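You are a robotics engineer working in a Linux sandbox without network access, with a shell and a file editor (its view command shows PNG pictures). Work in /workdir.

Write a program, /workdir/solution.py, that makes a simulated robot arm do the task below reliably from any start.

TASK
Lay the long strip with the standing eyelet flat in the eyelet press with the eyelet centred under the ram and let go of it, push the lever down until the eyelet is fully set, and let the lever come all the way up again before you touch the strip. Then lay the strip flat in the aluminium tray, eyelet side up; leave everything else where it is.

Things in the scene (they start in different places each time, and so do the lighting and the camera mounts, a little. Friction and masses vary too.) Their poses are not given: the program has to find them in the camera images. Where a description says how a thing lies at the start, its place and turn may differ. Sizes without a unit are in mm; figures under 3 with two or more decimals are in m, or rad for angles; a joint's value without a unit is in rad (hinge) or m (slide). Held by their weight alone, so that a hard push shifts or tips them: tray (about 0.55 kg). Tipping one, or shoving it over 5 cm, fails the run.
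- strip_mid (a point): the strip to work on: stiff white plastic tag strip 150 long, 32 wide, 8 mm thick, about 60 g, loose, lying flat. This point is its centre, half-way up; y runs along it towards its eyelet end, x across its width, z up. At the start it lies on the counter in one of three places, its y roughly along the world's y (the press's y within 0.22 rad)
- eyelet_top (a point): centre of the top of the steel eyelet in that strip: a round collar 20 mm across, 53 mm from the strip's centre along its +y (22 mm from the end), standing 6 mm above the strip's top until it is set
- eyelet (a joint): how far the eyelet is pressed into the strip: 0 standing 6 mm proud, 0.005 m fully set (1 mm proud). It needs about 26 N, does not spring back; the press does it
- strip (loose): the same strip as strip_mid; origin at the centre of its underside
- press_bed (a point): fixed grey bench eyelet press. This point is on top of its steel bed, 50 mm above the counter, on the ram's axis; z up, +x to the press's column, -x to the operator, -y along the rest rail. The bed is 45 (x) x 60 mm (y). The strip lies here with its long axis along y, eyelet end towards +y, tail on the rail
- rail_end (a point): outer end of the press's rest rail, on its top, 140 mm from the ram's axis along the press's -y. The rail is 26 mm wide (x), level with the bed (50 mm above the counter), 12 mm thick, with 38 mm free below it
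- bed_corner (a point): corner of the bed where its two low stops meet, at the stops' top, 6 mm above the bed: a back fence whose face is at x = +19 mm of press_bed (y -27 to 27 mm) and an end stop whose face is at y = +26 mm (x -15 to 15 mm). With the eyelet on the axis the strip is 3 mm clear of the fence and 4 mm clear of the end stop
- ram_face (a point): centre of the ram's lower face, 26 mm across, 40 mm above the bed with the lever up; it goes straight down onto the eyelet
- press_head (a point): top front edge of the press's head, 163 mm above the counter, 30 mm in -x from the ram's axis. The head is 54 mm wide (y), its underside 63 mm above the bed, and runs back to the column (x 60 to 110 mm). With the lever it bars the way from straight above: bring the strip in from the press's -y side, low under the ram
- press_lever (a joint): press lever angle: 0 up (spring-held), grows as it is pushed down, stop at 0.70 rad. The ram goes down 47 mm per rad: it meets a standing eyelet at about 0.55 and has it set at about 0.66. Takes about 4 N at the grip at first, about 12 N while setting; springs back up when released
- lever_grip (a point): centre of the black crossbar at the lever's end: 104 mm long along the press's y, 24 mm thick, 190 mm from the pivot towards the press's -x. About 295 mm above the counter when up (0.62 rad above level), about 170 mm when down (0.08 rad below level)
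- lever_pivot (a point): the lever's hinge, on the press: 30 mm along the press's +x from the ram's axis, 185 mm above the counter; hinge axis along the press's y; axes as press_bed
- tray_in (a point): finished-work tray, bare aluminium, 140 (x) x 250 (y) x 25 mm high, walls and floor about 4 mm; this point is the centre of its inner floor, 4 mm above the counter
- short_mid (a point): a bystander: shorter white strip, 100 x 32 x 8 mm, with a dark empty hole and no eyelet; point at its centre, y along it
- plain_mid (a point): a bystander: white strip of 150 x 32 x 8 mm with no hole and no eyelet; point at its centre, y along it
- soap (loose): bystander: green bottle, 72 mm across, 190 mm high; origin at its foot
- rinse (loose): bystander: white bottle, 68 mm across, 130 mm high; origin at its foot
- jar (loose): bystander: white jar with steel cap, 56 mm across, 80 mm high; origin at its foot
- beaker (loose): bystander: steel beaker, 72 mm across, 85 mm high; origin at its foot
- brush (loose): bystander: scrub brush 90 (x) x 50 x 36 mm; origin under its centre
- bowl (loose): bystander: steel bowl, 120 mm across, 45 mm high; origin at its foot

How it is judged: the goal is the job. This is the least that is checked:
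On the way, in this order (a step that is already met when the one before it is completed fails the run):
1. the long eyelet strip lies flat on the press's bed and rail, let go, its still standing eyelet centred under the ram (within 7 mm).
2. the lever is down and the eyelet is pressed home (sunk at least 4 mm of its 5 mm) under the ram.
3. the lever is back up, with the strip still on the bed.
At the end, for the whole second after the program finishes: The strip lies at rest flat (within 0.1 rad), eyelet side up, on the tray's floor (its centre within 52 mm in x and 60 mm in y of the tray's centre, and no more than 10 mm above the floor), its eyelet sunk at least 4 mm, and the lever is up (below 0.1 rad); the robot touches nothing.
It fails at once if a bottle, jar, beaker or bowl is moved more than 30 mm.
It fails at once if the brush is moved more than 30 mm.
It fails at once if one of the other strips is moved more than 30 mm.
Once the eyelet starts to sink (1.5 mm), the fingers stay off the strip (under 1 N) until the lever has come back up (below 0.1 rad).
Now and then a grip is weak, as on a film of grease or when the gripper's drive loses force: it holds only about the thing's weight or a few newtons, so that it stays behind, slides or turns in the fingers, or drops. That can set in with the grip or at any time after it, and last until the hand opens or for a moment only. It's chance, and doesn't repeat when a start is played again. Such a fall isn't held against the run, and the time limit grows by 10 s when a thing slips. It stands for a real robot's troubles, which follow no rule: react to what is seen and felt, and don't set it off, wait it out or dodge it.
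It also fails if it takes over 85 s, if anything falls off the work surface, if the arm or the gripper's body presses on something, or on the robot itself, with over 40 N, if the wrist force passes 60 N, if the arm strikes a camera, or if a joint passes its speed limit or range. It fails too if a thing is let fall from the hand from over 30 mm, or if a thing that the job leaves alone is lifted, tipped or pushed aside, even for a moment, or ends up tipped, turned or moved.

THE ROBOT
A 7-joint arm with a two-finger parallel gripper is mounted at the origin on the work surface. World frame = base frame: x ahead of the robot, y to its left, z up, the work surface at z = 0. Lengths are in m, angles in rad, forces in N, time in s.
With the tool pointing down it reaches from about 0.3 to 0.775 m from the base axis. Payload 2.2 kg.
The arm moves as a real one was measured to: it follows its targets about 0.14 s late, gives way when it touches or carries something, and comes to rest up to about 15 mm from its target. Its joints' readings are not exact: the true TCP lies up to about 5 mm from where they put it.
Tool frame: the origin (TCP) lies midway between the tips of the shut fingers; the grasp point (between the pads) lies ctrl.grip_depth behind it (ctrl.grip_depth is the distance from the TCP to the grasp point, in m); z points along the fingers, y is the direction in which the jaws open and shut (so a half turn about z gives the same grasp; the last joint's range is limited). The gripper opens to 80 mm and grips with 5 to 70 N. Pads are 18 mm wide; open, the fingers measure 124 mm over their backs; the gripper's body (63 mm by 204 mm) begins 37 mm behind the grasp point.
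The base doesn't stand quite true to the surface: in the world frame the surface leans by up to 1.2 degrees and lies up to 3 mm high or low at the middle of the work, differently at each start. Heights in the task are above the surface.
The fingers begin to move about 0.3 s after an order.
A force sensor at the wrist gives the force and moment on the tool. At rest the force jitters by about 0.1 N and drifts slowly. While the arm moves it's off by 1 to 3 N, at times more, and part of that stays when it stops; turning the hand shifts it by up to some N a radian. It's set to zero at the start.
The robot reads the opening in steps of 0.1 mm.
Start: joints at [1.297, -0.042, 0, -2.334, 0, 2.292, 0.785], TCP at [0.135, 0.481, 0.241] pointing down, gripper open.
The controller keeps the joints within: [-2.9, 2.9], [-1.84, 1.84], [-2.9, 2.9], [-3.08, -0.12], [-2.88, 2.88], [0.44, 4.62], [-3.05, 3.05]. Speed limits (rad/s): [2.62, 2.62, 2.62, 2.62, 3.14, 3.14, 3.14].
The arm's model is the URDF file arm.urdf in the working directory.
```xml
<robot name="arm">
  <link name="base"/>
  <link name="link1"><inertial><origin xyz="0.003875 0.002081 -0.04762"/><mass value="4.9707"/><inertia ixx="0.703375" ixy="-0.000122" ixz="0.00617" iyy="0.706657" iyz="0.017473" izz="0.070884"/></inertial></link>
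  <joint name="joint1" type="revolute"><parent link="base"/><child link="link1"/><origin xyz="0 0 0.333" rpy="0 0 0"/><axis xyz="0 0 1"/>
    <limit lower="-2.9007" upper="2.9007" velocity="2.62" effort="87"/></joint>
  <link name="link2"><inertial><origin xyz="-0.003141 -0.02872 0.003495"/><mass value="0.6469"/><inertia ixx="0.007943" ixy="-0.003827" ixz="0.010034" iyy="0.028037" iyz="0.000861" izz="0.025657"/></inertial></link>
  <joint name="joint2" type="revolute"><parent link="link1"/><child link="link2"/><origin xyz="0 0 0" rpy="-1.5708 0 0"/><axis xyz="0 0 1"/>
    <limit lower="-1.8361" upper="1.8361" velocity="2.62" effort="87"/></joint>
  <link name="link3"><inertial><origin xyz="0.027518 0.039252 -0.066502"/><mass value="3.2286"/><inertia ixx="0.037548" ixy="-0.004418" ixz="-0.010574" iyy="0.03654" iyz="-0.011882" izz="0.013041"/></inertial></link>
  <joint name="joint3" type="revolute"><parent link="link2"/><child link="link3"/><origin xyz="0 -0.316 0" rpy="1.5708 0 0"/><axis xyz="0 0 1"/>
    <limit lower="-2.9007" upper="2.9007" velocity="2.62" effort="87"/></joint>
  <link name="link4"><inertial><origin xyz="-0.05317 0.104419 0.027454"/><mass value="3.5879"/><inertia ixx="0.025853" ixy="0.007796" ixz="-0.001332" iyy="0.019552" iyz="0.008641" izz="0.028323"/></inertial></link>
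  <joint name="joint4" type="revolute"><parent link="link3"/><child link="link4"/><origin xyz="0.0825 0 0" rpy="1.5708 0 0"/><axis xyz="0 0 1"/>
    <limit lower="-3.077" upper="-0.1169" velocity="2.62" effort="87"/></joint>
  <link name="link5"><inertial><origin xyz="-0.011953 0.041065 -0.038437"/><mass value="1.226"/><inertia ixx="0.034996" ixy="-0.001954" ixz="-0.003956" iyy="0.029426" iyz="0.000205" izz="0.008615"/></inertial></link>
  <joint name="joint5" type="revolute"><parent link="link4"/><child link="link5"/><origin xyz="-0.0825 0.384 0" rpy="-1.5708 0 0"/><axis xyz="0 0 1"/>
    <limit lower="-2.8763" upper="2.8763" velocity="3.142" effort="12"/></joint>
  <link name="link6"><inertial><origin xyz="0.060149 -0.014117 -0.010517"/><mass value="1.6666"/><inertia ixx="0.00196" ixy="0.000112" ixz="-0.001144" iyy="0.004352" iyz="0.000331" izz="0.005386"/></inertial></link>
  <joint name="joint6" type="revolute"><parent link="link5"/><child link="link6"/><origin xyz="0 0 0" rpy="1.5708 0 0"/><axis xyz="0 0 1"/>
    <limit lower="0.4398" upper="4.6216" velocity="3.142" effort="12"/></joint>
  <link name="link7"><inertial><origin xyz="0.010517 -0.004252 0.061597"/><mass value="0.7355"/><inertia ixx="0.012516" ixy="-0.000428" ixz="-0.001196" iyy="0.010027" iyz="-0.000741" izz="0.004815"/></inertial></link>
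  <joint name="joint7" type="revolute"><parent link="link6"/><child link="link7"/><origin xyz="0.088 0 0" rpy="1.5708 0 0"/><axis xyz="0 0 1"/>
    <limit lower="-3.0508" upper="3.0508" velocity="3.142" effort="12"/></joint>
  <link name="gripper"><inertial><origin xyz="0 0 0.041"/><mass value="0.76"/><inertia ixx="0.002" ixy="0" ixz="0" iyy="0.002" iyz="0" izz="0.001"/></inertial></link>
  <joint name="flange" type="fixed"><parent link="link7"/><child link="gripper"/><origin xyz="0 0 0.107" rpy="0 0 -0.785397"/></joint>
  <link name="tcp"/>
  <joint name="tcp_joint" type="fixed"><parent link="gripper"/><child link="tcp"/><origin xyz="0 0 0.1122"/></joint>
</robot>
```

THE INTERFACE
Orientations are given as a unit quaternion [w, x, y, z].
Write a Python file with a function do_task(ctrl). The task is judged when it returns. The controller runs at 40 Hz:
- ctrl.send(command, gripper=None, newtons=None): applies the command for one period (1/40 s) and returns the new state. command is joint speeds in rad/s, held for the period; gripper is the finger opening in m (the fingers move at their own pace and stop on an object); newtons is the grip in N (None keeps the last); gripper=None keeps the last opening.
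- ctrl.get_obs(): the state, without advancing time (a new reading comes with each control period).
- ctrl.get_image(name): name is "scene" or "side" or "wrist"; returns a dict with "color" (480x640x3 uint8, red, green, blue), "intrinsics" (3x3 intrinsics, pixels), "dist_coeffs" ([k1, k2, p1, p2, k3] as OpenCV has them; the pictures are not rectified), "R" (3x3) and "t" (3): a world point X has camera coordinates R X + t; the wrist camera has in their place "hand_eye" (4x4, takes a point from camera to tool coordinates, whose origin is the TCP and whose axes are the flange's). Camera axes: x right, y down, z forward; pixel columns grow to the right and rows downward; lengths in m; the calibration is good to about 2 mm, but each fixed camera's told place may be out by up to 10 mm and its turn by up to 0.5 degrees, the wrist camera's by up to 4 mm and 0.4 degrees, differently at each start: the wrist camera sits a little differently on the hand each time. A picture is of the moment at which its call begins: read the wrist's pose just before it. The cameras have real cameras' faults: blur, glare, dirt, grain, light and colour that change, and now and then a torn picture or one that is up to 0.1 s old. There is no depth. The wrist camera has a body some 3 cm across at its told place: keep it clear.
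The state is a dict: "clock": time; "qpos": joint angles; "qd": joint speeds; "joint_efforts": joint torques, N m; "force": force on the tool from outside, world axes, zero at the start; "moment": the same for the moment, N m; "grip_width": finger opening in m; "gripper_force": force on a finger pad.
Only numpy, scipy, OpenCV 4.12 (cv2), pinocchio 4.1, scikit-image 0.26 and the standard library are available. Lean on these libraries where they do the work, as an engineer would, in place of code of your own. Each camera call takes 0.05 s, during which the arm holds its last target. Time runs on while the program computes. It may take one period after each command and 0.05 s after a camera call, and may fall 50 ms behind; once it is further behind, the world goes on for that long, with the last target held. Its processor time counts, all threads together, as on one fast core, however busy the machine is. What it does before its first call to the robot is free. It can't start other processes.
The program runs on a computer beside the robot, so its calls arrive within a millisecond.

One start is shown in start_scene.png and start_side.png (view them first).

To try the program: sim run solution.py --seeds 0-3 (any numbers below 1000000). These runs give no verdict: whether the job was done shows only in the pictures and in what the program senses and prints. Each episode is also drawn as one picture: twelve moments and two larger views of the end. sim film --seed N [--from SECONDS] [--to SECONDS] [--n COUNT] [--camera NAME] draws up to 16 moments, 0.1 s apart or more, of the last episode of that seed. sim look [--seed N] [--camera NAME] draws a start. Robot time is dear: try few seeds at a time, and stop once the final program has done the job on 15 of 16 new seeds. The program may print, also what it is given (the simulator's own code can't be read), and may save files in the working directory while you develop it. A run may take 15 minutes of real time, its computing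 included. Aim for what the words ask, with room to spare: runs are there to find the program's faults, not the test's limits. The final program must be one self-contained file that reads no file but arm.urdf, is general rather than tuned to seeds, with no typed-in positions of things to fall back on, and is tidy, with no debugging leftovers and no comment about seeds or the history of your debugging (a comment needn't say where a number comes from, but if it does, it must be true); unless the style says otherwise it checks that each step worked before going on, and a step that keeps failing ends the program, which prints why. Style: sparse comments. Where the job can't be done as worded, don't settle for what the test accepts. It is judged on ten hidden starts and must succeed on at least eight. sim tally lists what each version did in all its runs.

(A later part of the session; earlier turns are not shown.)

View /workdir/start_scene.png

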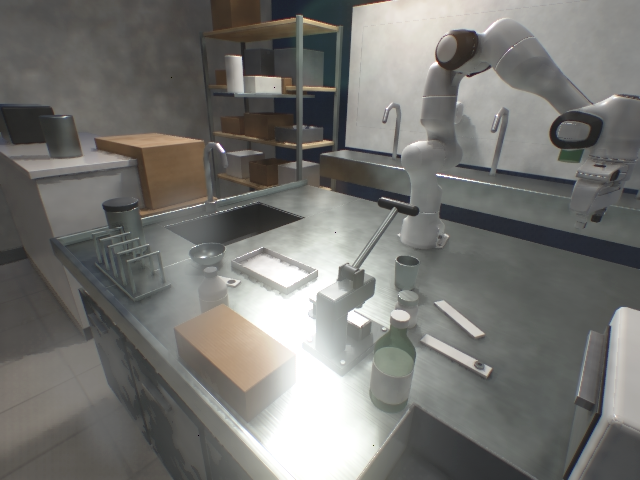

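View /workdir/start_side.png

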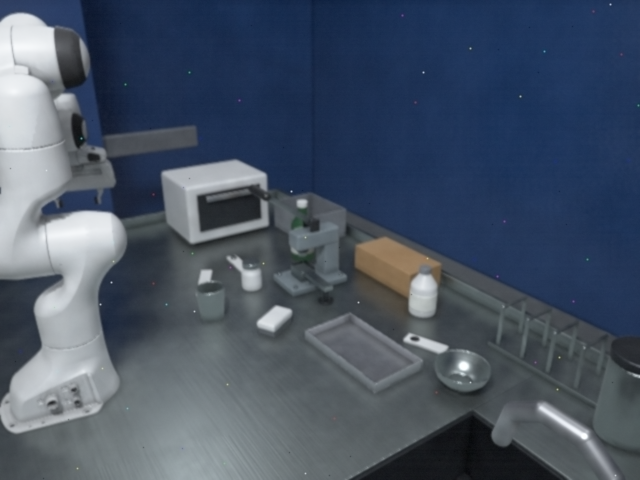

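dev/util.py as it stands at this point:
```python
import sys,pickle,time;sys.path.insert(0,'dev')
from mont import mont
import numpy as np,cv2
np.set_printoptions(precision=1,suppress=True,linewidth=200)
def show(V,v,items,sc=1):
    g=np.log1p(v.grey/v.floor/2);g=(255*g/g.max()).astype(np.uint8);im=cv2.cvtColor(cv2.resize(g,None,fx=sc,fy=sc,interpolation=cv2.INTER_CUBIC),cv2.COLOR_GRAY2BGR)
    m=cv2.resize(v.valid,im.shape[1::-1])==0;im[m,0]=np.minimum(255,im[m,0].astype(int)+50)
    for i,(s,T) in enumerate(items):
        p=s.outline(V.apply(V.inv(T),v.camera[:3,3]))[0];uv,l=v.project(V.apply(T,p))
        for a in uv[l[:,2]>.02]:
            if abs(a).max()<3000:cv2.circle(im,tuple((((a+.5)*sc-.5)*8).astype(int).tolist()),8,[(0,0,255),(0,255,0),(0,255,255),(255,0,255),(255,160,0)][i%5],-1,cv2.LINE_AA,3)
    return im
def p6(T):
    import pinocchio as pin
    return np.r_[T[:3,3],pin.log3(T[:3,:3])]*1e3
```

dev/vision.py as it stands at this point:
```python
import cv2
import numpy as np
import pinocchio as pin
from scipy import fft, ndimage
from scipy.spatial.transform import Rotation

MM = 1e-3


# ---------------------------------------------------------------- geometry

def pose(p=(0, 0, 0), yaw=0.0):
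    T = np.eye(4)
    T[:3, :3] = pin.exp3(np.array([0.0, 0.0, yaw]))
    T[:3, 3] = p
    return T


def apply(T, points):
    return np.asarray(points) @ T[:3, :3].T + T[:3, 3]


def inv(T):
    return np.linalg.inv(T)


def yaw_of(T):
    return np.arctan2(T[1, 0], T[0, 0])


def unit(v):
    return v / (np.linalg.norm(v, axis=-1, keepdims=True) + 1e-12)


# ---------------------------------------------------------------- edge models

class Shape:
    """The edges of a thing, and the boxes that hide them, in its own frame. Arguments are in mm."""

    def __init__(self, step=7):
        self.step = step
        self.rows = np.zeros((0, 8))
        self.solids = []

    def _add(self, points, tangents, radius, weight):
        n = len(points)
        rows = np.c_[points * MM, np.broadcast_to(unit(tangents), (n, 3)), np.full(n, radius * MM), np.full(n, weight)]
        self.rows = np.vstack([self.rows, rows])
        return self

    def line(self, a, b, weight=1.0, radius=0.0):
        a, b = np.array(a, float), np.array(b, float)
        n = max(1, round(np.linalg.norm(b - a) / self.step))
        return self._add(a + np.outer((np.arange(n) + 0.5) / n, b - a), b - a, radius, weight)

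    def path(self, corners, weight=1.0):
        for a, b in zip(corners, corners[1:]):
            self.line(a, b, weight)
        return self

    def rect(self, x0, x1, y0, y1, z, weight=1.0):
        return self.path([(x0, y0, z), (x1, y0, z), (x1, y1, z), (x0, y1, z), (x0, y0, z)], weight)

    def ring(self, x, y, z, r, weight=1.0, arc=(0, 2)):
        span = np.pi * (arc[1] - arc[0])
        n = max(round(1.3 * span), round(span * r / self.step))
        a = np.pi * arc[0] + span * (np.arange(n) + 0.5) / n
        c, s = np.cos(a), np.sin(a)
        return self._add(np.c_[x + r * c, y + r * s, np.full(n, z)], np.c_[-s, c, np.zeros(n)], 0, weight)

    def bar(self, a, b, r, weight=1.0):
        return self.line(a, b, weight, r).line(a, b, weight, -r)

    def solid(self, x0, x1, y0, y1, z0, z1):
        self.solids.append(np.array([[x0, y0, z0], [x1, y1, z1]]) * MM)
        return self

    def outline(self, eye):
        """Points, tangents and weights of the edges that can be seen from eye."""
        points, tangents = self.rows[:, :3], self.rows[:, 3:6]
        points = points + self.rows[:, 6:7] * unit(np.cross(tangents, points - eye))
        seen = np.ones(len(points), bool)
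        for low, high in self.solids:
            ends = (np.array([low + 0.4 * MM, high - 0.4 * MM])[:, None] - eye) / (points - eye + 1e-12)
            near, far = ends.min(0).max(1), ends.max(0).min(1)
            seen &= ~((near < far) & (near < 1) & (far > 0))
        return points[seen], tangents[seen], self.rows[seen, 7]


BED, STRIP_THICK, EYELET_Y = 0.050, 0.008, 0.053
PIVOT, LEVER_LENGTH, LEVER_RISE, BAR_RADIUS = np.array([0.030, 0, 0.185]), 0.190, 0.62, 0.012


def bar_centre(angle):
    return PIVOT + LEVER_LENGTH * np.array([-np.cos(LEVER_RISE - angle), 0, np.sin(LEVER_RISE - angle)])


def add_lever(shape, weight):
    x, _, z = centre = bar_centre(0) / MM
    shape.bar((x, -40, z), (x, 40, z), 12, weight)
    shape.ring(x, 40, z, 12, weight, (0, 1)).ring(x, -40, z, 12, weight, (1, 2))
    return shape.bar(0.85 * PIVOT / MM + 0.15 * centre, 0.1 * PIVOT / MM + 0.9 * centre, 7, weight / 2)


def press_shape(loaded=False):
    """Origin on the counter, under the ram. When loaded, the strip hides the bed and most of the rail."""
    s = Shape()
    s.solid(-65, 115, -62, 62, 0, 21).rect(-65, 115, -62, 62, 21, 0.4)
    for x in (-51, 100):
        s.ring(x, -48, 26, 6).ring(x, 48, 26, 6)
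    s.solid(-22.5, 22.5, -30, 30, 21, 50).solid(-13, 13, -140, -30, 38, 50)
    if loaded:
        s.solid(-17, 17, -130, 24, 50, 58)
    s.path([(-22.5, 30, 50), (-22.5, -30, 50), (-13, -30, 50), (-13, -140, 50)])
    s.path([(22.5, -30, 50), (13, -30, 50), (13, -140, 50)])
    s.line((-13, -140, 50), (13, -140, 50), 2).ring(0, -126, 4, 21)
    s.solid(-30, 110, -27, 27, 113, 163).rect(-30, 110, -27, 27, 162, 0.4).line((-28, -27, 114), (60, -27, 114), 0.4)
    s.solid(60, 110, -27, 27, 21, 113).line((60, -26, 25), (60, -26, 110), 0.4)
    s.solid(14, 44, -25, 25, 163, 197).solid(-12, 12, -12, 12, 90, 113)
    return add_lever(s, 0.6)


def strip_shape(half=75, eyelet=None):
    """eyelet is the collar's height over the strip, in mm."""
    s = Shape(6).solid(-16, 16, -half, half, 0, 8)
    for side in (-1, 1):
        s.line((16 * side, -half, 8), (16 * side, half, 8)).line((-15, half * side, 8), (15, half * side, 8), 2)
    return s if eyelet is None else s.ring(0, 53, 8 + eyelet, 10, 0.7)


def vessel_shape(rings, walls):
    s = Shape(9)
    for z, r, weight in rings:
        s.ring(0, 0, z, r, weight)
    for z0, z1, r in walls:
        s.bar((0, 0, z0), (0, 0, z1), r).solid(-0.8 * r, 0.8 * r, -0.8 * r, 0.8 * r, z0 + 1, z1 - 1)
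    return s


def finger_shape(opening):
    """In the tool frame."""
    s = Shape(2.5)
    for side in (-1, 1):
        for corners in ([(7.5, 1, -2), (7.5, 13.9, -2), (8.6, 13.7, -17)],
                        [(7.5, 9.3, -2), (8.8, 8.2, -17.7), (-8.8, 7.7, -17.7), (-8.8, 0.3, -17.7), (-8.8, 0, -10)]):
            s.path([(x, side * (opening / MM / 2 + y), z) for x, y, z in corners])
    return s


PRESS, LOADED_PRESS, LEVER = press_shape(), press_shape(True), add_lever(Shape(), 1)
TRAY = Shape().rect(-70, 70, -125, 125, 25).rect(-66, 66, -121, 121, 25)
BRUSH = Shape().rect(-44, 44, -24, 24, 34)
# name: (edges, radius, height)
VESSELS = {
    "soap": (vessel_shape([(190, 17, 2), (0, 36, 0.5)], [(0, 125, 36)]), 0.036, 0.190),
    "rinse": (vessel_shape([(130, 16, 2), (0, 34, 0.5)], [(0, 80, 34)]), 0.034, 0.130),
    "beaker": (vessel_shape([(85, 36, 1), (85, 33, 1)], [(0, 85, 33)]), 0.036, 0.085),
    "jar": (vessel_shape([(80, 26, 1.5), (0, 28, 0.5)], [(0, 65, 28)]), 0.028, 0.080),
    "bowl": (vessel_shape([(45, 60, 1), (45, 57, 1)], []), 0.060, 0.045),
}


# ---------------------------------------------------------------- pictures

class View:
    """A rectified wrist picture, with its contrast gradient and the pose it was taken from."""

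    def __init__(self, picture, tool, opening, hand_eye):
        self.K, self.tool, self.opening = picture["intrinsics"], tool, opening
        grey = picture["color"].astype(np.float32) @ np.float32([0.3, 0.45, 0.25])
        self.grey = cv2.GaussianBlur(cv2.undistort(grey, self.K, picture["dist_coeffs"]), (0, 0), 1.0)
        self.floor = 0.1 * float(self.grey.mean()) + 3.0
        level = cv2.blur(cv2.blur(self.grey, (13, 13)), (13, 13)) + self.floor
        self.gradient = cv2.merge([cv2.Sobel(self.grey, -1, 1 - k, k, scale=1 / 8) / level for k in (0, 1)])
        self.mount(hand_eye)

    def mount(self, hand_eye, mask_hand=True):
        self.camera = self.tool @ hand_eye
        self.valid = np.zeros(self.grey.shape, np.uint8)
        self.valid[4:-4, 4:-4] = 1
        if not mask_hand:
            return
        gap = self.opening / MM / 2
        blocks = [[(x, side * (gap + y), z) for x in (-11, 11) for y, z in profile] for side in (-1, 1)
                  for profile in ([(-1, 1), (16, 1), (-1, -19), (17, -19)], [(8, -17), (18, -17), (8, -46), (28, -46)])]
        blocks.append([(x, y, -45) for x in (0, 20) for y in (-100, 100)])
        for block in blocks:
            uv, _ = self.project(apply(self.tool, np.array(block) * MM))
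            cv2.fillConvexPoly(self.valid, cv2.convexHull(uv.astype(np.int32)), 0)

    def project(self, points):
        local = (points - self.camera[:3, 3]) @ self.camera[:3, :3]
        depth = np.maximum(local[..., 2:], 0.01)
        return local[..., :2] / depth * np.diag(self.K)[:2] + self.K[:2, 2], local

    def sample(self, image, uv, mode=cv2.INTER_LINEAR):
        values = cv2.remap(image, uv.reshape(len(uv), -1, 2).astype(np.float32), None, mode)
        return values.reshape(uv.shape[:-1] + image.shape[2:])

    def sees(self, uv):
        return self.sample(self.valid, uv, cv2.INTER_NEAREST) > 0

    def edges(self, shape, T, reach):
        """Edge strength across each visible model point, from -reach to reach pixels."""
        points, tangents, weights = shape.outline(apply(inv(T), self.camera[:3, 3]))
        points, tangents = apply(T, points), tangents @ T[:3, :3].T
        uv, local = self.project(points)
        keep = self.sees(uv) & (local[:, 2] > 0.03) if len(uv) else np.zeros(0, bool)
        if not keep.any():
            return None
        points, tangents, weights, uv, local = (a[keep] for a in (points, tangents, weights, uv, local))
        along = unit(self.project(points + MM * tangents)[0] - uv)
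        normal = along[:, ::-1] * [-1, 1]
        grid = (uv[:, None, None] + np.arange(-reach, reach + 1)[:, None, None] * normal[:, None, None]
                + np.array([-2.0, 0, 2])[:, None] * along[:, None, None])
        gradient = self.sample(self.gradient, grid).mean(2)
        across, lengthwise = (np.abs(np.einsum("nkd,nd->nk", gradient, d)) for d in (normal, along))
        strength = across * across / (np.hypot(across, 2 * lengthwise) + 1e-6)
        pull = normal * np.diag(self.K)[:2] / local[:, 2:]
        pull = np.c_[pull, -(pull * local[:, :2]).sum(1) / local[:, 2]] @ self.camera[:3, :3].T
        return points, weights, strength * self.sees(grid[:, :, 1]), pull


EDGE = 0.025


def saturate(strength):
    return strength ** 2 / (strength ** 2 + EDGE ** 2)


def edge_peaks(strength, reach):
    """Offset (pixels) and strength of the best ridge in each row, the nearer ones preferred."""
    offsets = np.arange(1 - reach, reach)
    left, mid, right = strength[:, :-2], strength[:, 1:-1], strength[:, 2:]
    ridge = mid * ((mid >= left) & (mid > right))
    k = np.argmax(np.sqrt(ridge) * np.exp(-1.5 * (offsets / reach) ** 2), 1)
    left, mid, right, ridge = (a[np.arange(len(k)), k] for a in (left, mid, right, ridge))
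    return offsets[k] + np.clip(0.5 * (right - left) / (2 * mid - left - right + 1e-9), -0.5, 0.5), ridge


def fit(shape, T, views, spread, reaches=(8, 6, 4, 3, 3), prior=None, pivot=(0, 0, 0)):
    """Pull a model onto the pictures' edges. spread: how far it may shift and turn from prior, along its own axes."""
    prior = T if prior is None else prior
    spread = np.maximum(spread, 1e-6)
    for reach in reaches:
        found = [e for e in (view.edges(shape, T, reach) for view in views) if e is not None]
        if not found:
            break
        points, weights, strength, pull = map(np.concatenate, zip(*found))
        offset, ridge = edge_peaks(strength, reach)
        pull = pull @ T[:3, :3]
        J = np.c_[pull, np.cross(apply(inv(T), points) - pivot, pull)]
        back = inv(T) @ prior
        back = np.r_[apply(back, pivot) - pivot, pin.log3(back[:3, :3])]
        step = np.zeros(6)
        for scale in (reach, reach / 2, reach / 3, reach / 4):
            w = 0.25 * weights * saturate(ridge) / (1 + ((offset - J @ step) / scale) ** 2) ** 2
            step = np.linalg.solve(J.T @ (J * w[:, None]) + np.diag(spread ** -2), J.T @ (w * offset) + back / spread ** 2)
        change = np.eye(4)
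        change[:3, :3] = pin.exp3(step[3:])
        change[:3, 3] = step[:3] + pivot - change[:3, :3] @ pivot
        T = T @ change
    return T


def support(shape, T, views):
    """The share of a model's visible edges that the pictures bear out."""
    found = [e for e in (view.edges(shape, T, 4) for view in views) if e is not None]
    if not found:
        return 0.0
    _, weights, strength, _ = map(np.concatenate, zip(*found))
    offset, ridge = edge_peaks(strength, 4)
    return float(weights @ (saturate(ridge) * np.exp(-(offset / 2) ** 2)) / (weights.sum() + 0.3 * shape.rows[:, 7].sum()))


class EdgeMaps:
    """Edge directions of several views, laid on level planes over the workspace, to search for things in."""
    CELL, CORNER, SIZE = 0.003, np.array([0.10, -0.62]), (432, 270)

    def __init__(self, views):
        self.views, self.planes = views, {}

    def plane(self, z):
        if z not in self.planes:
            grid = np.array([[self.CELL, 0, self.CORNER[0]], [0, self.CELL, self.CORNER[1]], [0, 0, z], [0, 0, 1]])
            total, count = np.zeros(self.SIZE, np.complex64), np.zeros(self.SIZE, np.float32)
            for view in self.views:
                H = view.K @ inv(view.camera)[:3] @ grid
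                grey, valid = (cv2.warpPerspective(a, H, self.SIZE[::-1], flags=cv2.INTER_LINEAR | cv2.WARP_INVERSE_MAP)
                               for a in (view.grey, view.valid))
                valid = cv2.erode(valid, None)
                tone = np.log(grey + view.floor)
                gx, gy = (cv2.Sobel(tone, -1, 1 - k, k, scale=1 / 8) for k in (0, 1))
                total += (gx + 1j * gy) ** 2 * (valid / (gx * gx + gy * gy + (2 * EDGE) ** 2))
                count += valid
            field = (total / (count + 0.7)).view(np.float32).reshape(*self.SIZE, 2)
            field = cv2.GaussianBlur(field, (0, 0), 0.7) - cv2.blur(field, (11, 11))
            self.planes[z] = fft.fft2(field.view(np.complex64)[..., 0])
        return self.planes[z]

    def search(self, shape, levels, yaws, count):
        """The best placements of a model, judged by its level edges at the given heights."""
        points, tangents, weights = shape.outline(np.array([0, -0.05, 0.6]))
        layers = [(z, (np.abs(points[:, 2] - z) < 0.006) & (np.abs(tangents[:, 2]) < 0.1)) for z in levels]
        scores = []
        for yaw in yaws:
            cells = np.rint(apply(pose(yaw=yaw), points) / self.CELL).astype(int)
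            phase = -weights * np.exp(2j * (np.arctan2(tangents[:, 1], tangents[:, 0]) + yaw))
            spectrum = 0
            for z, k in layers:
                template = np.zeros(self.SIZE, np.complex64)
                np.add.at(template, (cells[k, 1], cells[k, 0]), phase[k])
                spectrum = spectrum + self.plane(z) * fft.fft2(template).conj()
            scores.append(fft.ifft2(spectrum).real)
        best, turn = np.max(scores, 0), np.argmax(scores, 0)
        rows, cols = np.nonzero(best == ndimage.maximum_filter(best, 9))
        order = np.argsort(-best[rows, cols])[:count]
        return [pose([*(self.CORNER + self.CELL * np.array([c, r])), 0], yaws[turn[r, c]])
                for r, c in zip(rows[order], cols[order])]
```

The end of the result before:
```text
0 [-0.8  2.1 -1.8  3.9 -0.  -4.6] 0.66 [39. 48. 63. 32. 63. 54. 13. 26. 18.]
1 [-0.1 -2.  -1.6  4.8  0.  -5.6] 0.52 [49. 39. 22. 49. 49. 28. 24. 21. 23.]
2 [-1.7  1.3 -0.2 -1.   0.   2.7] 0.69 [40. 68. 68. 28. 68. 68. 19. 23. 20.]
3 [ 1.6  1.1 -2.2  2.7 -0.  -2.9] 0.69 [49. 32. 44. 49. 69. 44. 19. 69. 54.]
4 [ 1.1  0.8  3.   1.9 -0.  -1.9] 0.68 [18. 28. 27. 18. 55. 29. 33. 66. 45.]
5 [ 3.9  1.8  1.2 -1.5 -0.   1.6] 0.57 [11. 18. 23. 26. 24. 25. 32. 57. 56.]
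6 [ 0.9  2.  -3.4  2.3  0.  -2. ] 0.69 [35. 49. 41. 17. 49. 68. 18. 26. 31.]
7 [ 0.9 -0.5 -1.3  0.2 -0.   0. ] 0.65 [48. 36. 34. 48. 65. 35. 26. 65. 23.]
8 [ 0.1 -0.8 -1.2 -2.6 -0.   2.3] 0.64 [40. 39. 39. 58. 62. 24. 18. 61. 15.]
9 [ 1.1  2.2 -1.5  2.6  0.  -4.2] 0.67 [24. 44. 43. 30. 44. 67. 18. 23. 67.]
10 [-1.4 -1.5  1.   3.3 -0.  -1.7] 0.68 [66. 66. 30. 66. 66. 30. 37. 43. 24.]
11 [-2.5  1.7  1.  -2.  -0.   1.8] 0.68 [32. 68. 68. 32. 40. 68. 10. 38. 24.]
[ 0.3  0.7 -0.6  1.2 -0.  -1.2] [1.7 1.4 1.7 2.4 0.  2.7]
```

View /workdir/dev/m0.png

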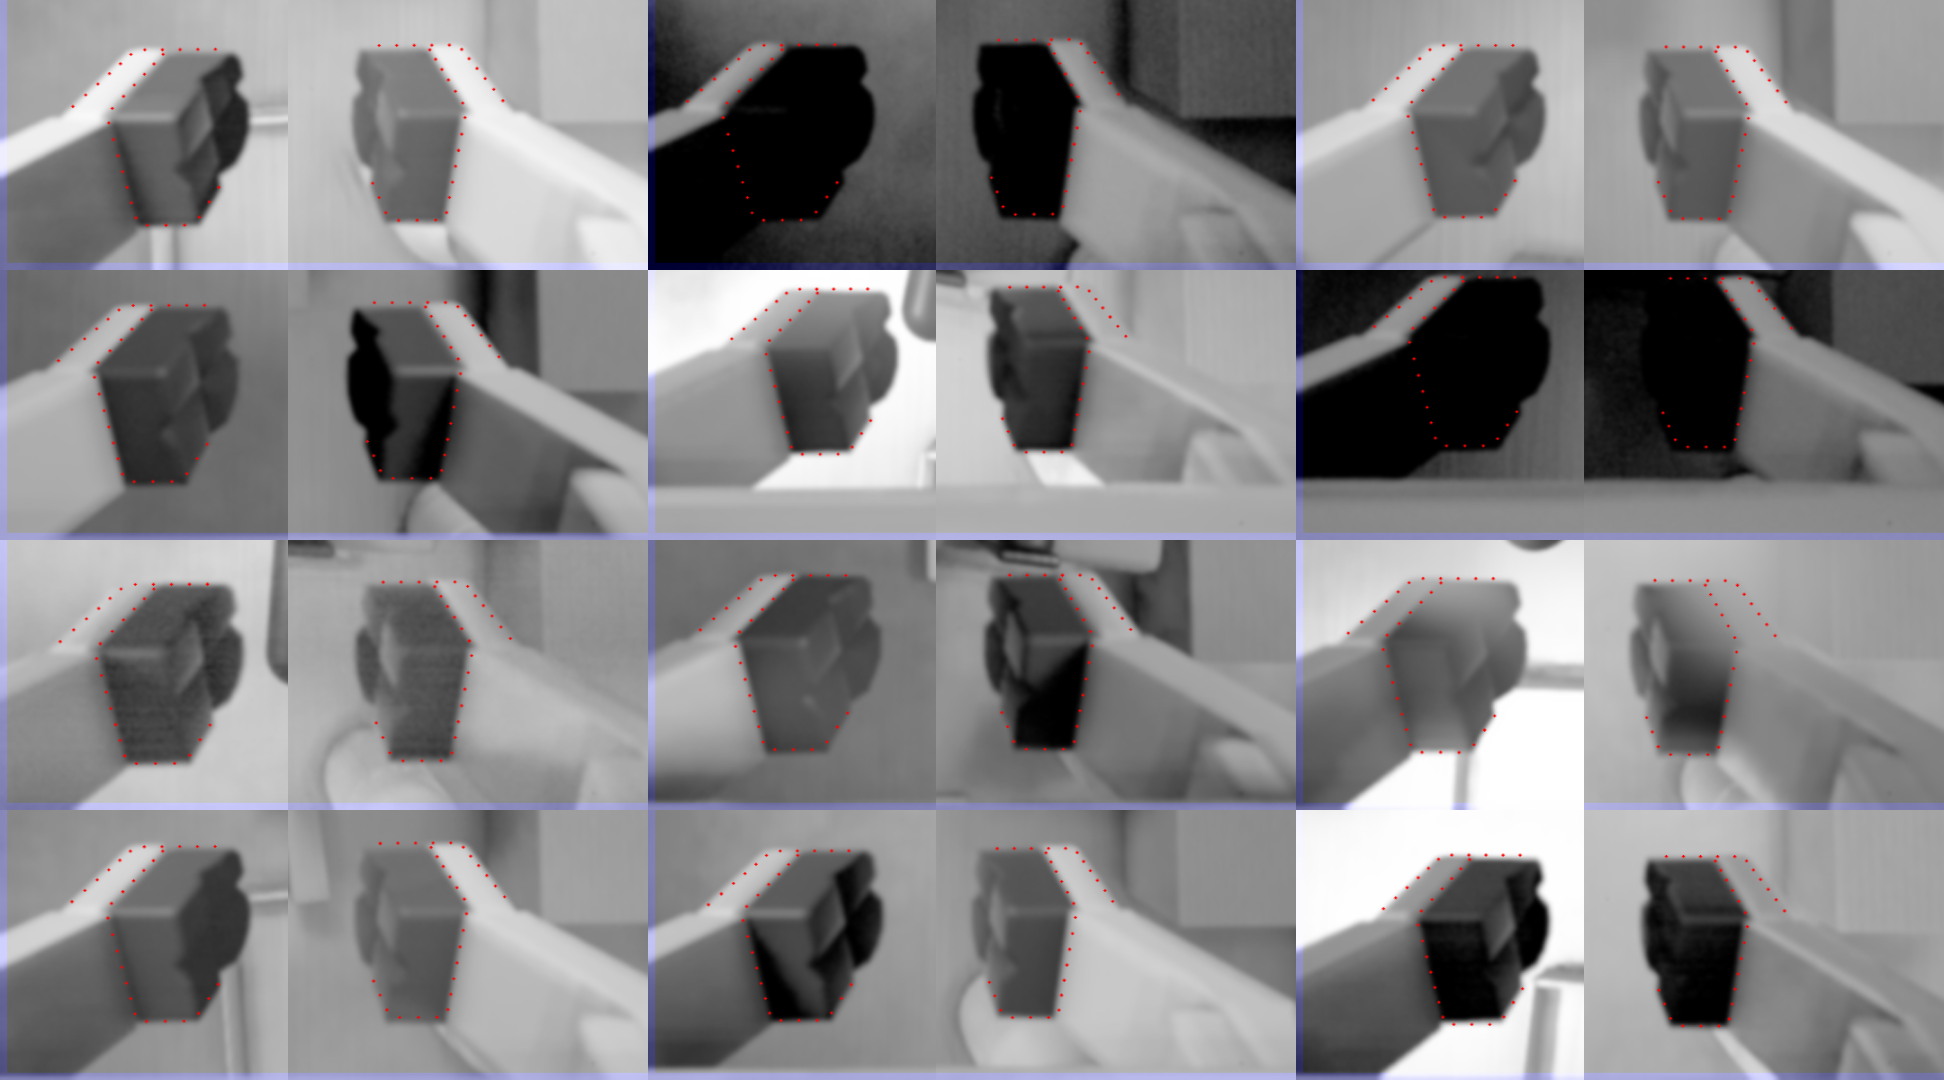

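```bash
cd /workdir; cat >> dev/vision.py <<'E'


def calibrate(views, hand_eye):
    """The camera's true seat on the hand, from where the fingers appear."""
    for view in views:
        view.camera, view.tool, view.home = hand_eye, np.eye(4), view.tool
        view.mount(hand_eye, mask_hand=False)
    fingers, spread = finger_shape(views[0].opening), [3 * MM] * 3 + [0.004, 0, 0.004]
    seeds = [pose(np.array([x, y, z]) * MM) for x in (-3, 0, 3) for y in (-3, 0, 3) for z in (-2, 2)]
    seeds = [fit(fingers, T, views[1:3], spread, (10, 5), np.eye(4)) for T in seeds]
    seen = fit(fingers, max(seeds, key=lambda T: support(fingers, T, views[:4])), views, spread, (5, 4, 3), np.eye(4))
    hand_eye = inv(seen) @ hand_eye
    for view in views:
        view.tool = view.home
        view.mount(hand_eye)
    return hand_eye
E
cat > dev/t2.py <<'E'
from util import *
import vision as V
from vision import *
cv2.setNumThreads(1)
ims=[]
ON=[.01,.01,.006,.015,.015,.05]
for k in map(int,sys.argv[1:]):
    sh,_=pickle.load(open(f'dev/data/s{k}.pkl','rb'));H=sh[2]['hand_eye'];t0=time.time()
    vs=[View(s,s['T'],s['w'],H) for s in sh[2:]];t1=time.time();H=calibrate(vs,H);t2=time.time();vs=vs[1:]
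    E=EdgeMaps(vs);items=[];print('seed',k)
    for n,S,lv,yaws,c in [('press',PRESS,(.023,.05,.162,.295),np.arange(-.48,.5,.06),3),('tray',TRAY,(.025,),np.arange(-.6,.61,.05),3),('strip',strip_shape(),(.008,),np.arange(-1.56,1.56,.08),6),('short',strip_shape(50),(.008,),np.arange(-1.56,1.56,.12),5),('brush',BRUSH,(.034,),np.arange(-1.56,1.56,.13),4)]+[(n,s,(h,),[0],8) for n,(s,r,h) in VESSELS.items()]:
        t=time.time();C=E.search(S,lv,yaws,c);C=[fit(S,T,vs,ON,(7,4,3)) for T in C];sc=[support(S,T,vs) for T in C];o=np.argsort(sc)[::-1]
        print('  %-6s %.2fs'%(n,time.time()-t),p6(C[o[0]]),np.round(np.array(sc)*100))
        items+=[(S,C[i]) for i in o[:2 if n=='strip' else 1]]
    print(t1-t0,t2-t1)
    ims+=[show(V,vs[i],items) for i in (1,2,4)]
cv2.imwrite('dev/m0.png',mont(ims,3))
E
OMP_NUM_THREADS=1 python3 dev/t2.py 0 1 5 7
```

View /workdir/dev/m0.png

```text
seed 0
  press  0.16s [ 606.2  129.5    2.1    1.8   10.4 -218.7] [49. 21. 17.]
  tray   0.08s [ 349.8 -241.2    2.1   13.4   -0.7   50.9] [63. 41. 22.]
  strip  0.12s [ 569.4 -198.    -0.5    2.7   -0.1 -499.8] [78. 52. 51. 47. 46. 51.]
  short  0.07s [ 591.8  286.     4.1    0.9    0.6 -208.3] [72. 62. 67. 50. 50.]
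  brush  0.07s [505.8 -67.5   0.2  -1.1   0.2 126.5] [67. 57. 28. 32.]
  soap   0.05s [755.6 273.5   3.1  -8.6  -4.8  -3.7] [47. 20. 18. 25. 13. 14. 20. 20.]
  rinse  0.04s [ 751.9 -157.3   -3.2    1.7   -2.9    1.8] [20. 50. 26. 24. 19. 11. 21. 22.]
  beaker 0.05s [393.1 125.1  -1.2   0.6  -1.6  -0.3] [45. 40. 25. 25. 26. 22. 31. 20.]
  jar    0.04s [482.4  38.5   0.7  -3.2   1.5   2.2] [42. 38. 21. 25. 24. 26. 18. 22.]
  bowl   0.05s [774.2 274.8  -2.    1.6  -2.1   0. ] [18. 16. 21. 15. 19. 18. 19. 18.]
0.03266406059265137 0.05010390281677246
seed 1
  press  0.15s [550.  123.9  -2.    3.6  18.3 186.3] [48. 28. 24.]
  tray   0.08s [ 499.3 -224.3   -1.3  -14.8    1.4  -29.9] [44. 29. 29.]
  strip  0.11s [ 601.3  346.3    0.8    0.3   -0.  -134.3] [85. 82. 55. 61. 60. 59.]
  short  0.06s [ 640.  -298.9   -1.1    1.4   -0.5 -303.2] [69. 68. 68. 65. 75.]
  brush  0.07s [438.1 -13.6   1.4  -0.7  -0.3 278.2] [62. 35. 43. 41.]
  soap   0.05s [712.7 283.3  -0.6   4.5   7.    6.3] [56. 25. 24. 13. 14. 18. 26. 13.]
  rinse  0.05s [ 799.9 -247.1   -2.3    0.8   -5.9    0.8] [22. 62. 12. 31. 34. 24. 34. 20.]
  beaker 0.05s [367.7 145.2   0.7   0.    0.6   0.3] [52. 48. 46. 28. 22. 25. 29. 27.]
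  jar    0.05s [432.4 230.5   1.3   0.2   4.1   0.9] [40. 20. 31. 37. 24. 29. 25. 26.]
  bowl   0.05s [ 597.2 -285.2   -0.3    0.    -0.2    0. ] [20. 24. 23. 21. 24. 29. 22. 20.]
0.03138136863708496 0.053674936294555664
seed 5
  press  0.15s [641.8  14.2  -1.7  17.2   6.7 -99.2] [54. 34. 28.]
  tray   0.07s [ 467.9 -249.6   -4.2   17.4   -5.8 -116.2] [48. 65. 27.]
  strip  0.10s [529.  264.9   3.9  -2.1  -0.3 -56.9] [76. 76. 54. 42. 46. 50.]
  short  0.06s [431.2 428.    6.8  -5.6  -0.7 470. ] [67. 61. 51. 62. 61.]
  brush  0.06s [486.1 -61.8   0.1  -0.9   0.8 -46.1] [61. 47. 43. 26.]
  soap   0.05s [736.7 309.8  -2.8   3.3   0.1   3.2] [48. 12. 29. 25. 23. 30. 15. 14.]
  rinse  0.05s [ 790.  -230.1   -3.     4.2   -1.2    1.2] [27. 57. 20. 34. 24. 23. 32. 22.]
  beaker 0.05s [386.   48.7  -2.8  -0.2  -1.2   1.1] [61. 49. 37. 24. 26. 22. 24. 23.]
  jar    0.05s [480.7 123.5  -0.4   0.5   2.4   3.3] [31. 44. 29. 31. 46. 22. 16. 34.]
  bowl   0.05s [748.5 294.5  -2.2   0.3  -1.    0. ] [32. 26. 25. 28. 23. 16. 17. 18.]
0.02508711814880371 0.05281972885131836
seed 7
  press  0.15s [ 651.4    8.9   -1.    -1.2   -7.6 -126.6] [50. 26. 27.]
  tray   0.07s [ 522.6 -305.7   -4.4    5.5   -0.3   76. ] [48. 72. 23.]
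  strip  0.11s [513.2 318.9   2.2   1.9   0.8 707.2] [67. 68. 44. 41. 47. 44.]
  short  0.07s [495.7 339.1  -1.9   0.7  -0.5 709.5] [56. 52. 54. 47. 56.]
  brush  0.07s [413.4 -40.7   0.1  -0.    0.4  13. ] [72. 38. 34. 32.]
  soap   0.05s [692.6 289.3   3.5   5.5  -2.5  -2.3] [45. 21. 25. 12. 15. 10. 16. 22.]
  rinse  0.05s [ 779.8 -168.    -0.6   -1.8    2.3   -1. ] [52. 28. 25. 19. 15. 14. 25. 11.]
  beaker 0.05s [324.7  79.5  -3.6  -1.8  -2.8   0.7] [50. 25. 19. 24. 33. 27. 16. 23.]
  jar    0.05s [487.4 130.3  -0.6  -2.1  -3.    3.5] [27. 44. 20. 15. 22. 24. 20. 22.]
  bowl   0.05s [687.9  13.2  -4.   -0.    0.4   0. ] [18. 17. 19. 22. 21. 15. 19. 18.]
0.02327108383178711 0.05148434638977051
```

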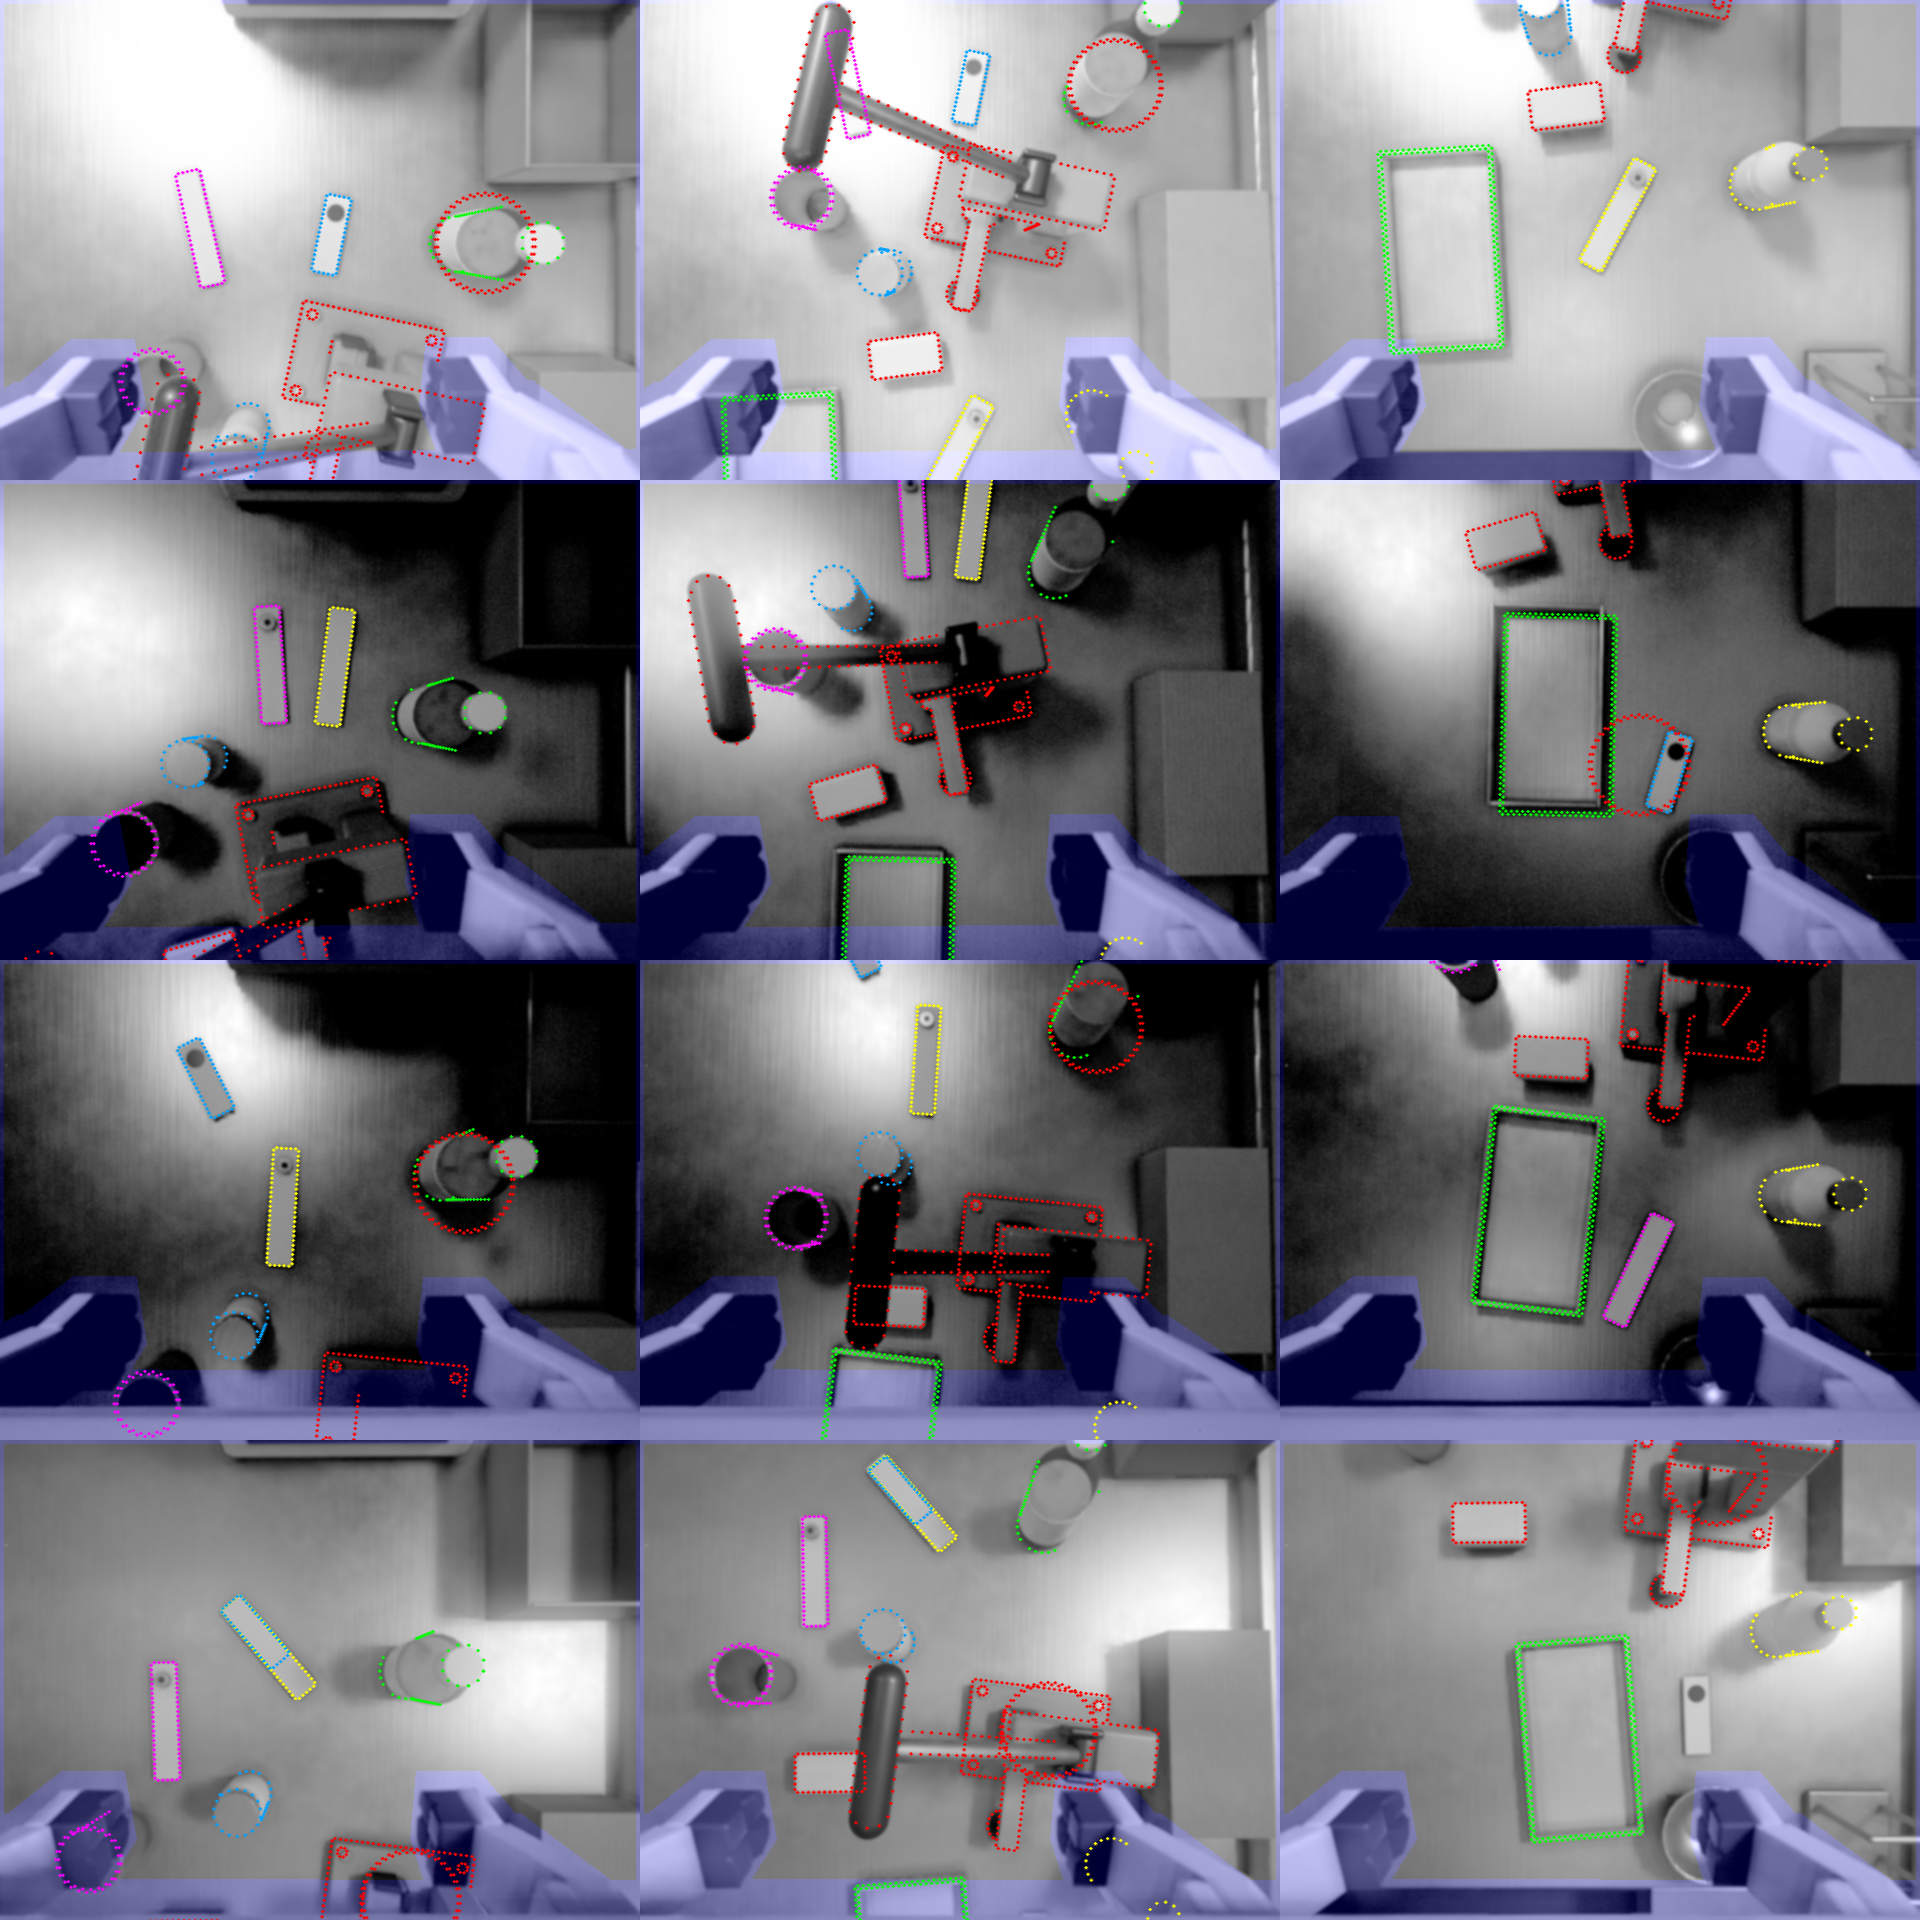

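```bash
cd /workdir; python3 - <<'E'
s=open('dev/vision.py').read()
s=s.replace('''TRAY = Shape().rect(-70, 70, -125, 125, 25).rect(-66, 66, -121, 121, 25)''','''TRAY = Shape().rect(-70, 70, -125, 125, 25).rect(-66, 66, -121, 121, 25)
STRIP, SHORT_STRIP = strip_shape(), strip_shape(50)''')
open('dev/vision.py','w').write(s)
E
cat > dev/t3.py <<'E'
from util import *
import vision as V
from vision import *
ON=[.01,.01,.006,.015,.015,.05]
ims=[]
for k,i in [(2,0),(4,0),(8,0),(11,0)]:
    sh,_=pickle.load(open(f'dev/data/s{k}.pkl','rb'));H=sh[2]['hand_eye']
    vs=[View(s,s['T'],s['w'],H) for s in sh[2:]];H=calibrate(vs,H);vs=vs[1:];E=EdgeMaps(vs)
    for n,(S,r,h) in list(VESSELS.items())[:4]:
        C=[fit(S,T,vs,ON,(7,4,3)) for T in E.search(S,(h,),[0],8)];T=max(C,key=lambda T:support(S,T,vs))
        def off(v):
            uv=v.project(apply(T,[[0,0,h/2]]))[0][0];return abs(uv[0]-320)/640+abs(uv[1]-200)/480*2
        v=min(vs,key=off);uv=(v.project(apply(T,[[0,0,h*.6]]))[0][0]*3)
        ims.append(cv2.getRectSubPix(show(V,v,[(S,T)],3),(480,400),tuple(uv)))
cv2.imwrite('dev/m0.png',mont(ims,4))
E
python3 dev/t3.py
```

View /workdir/dev/m0.png

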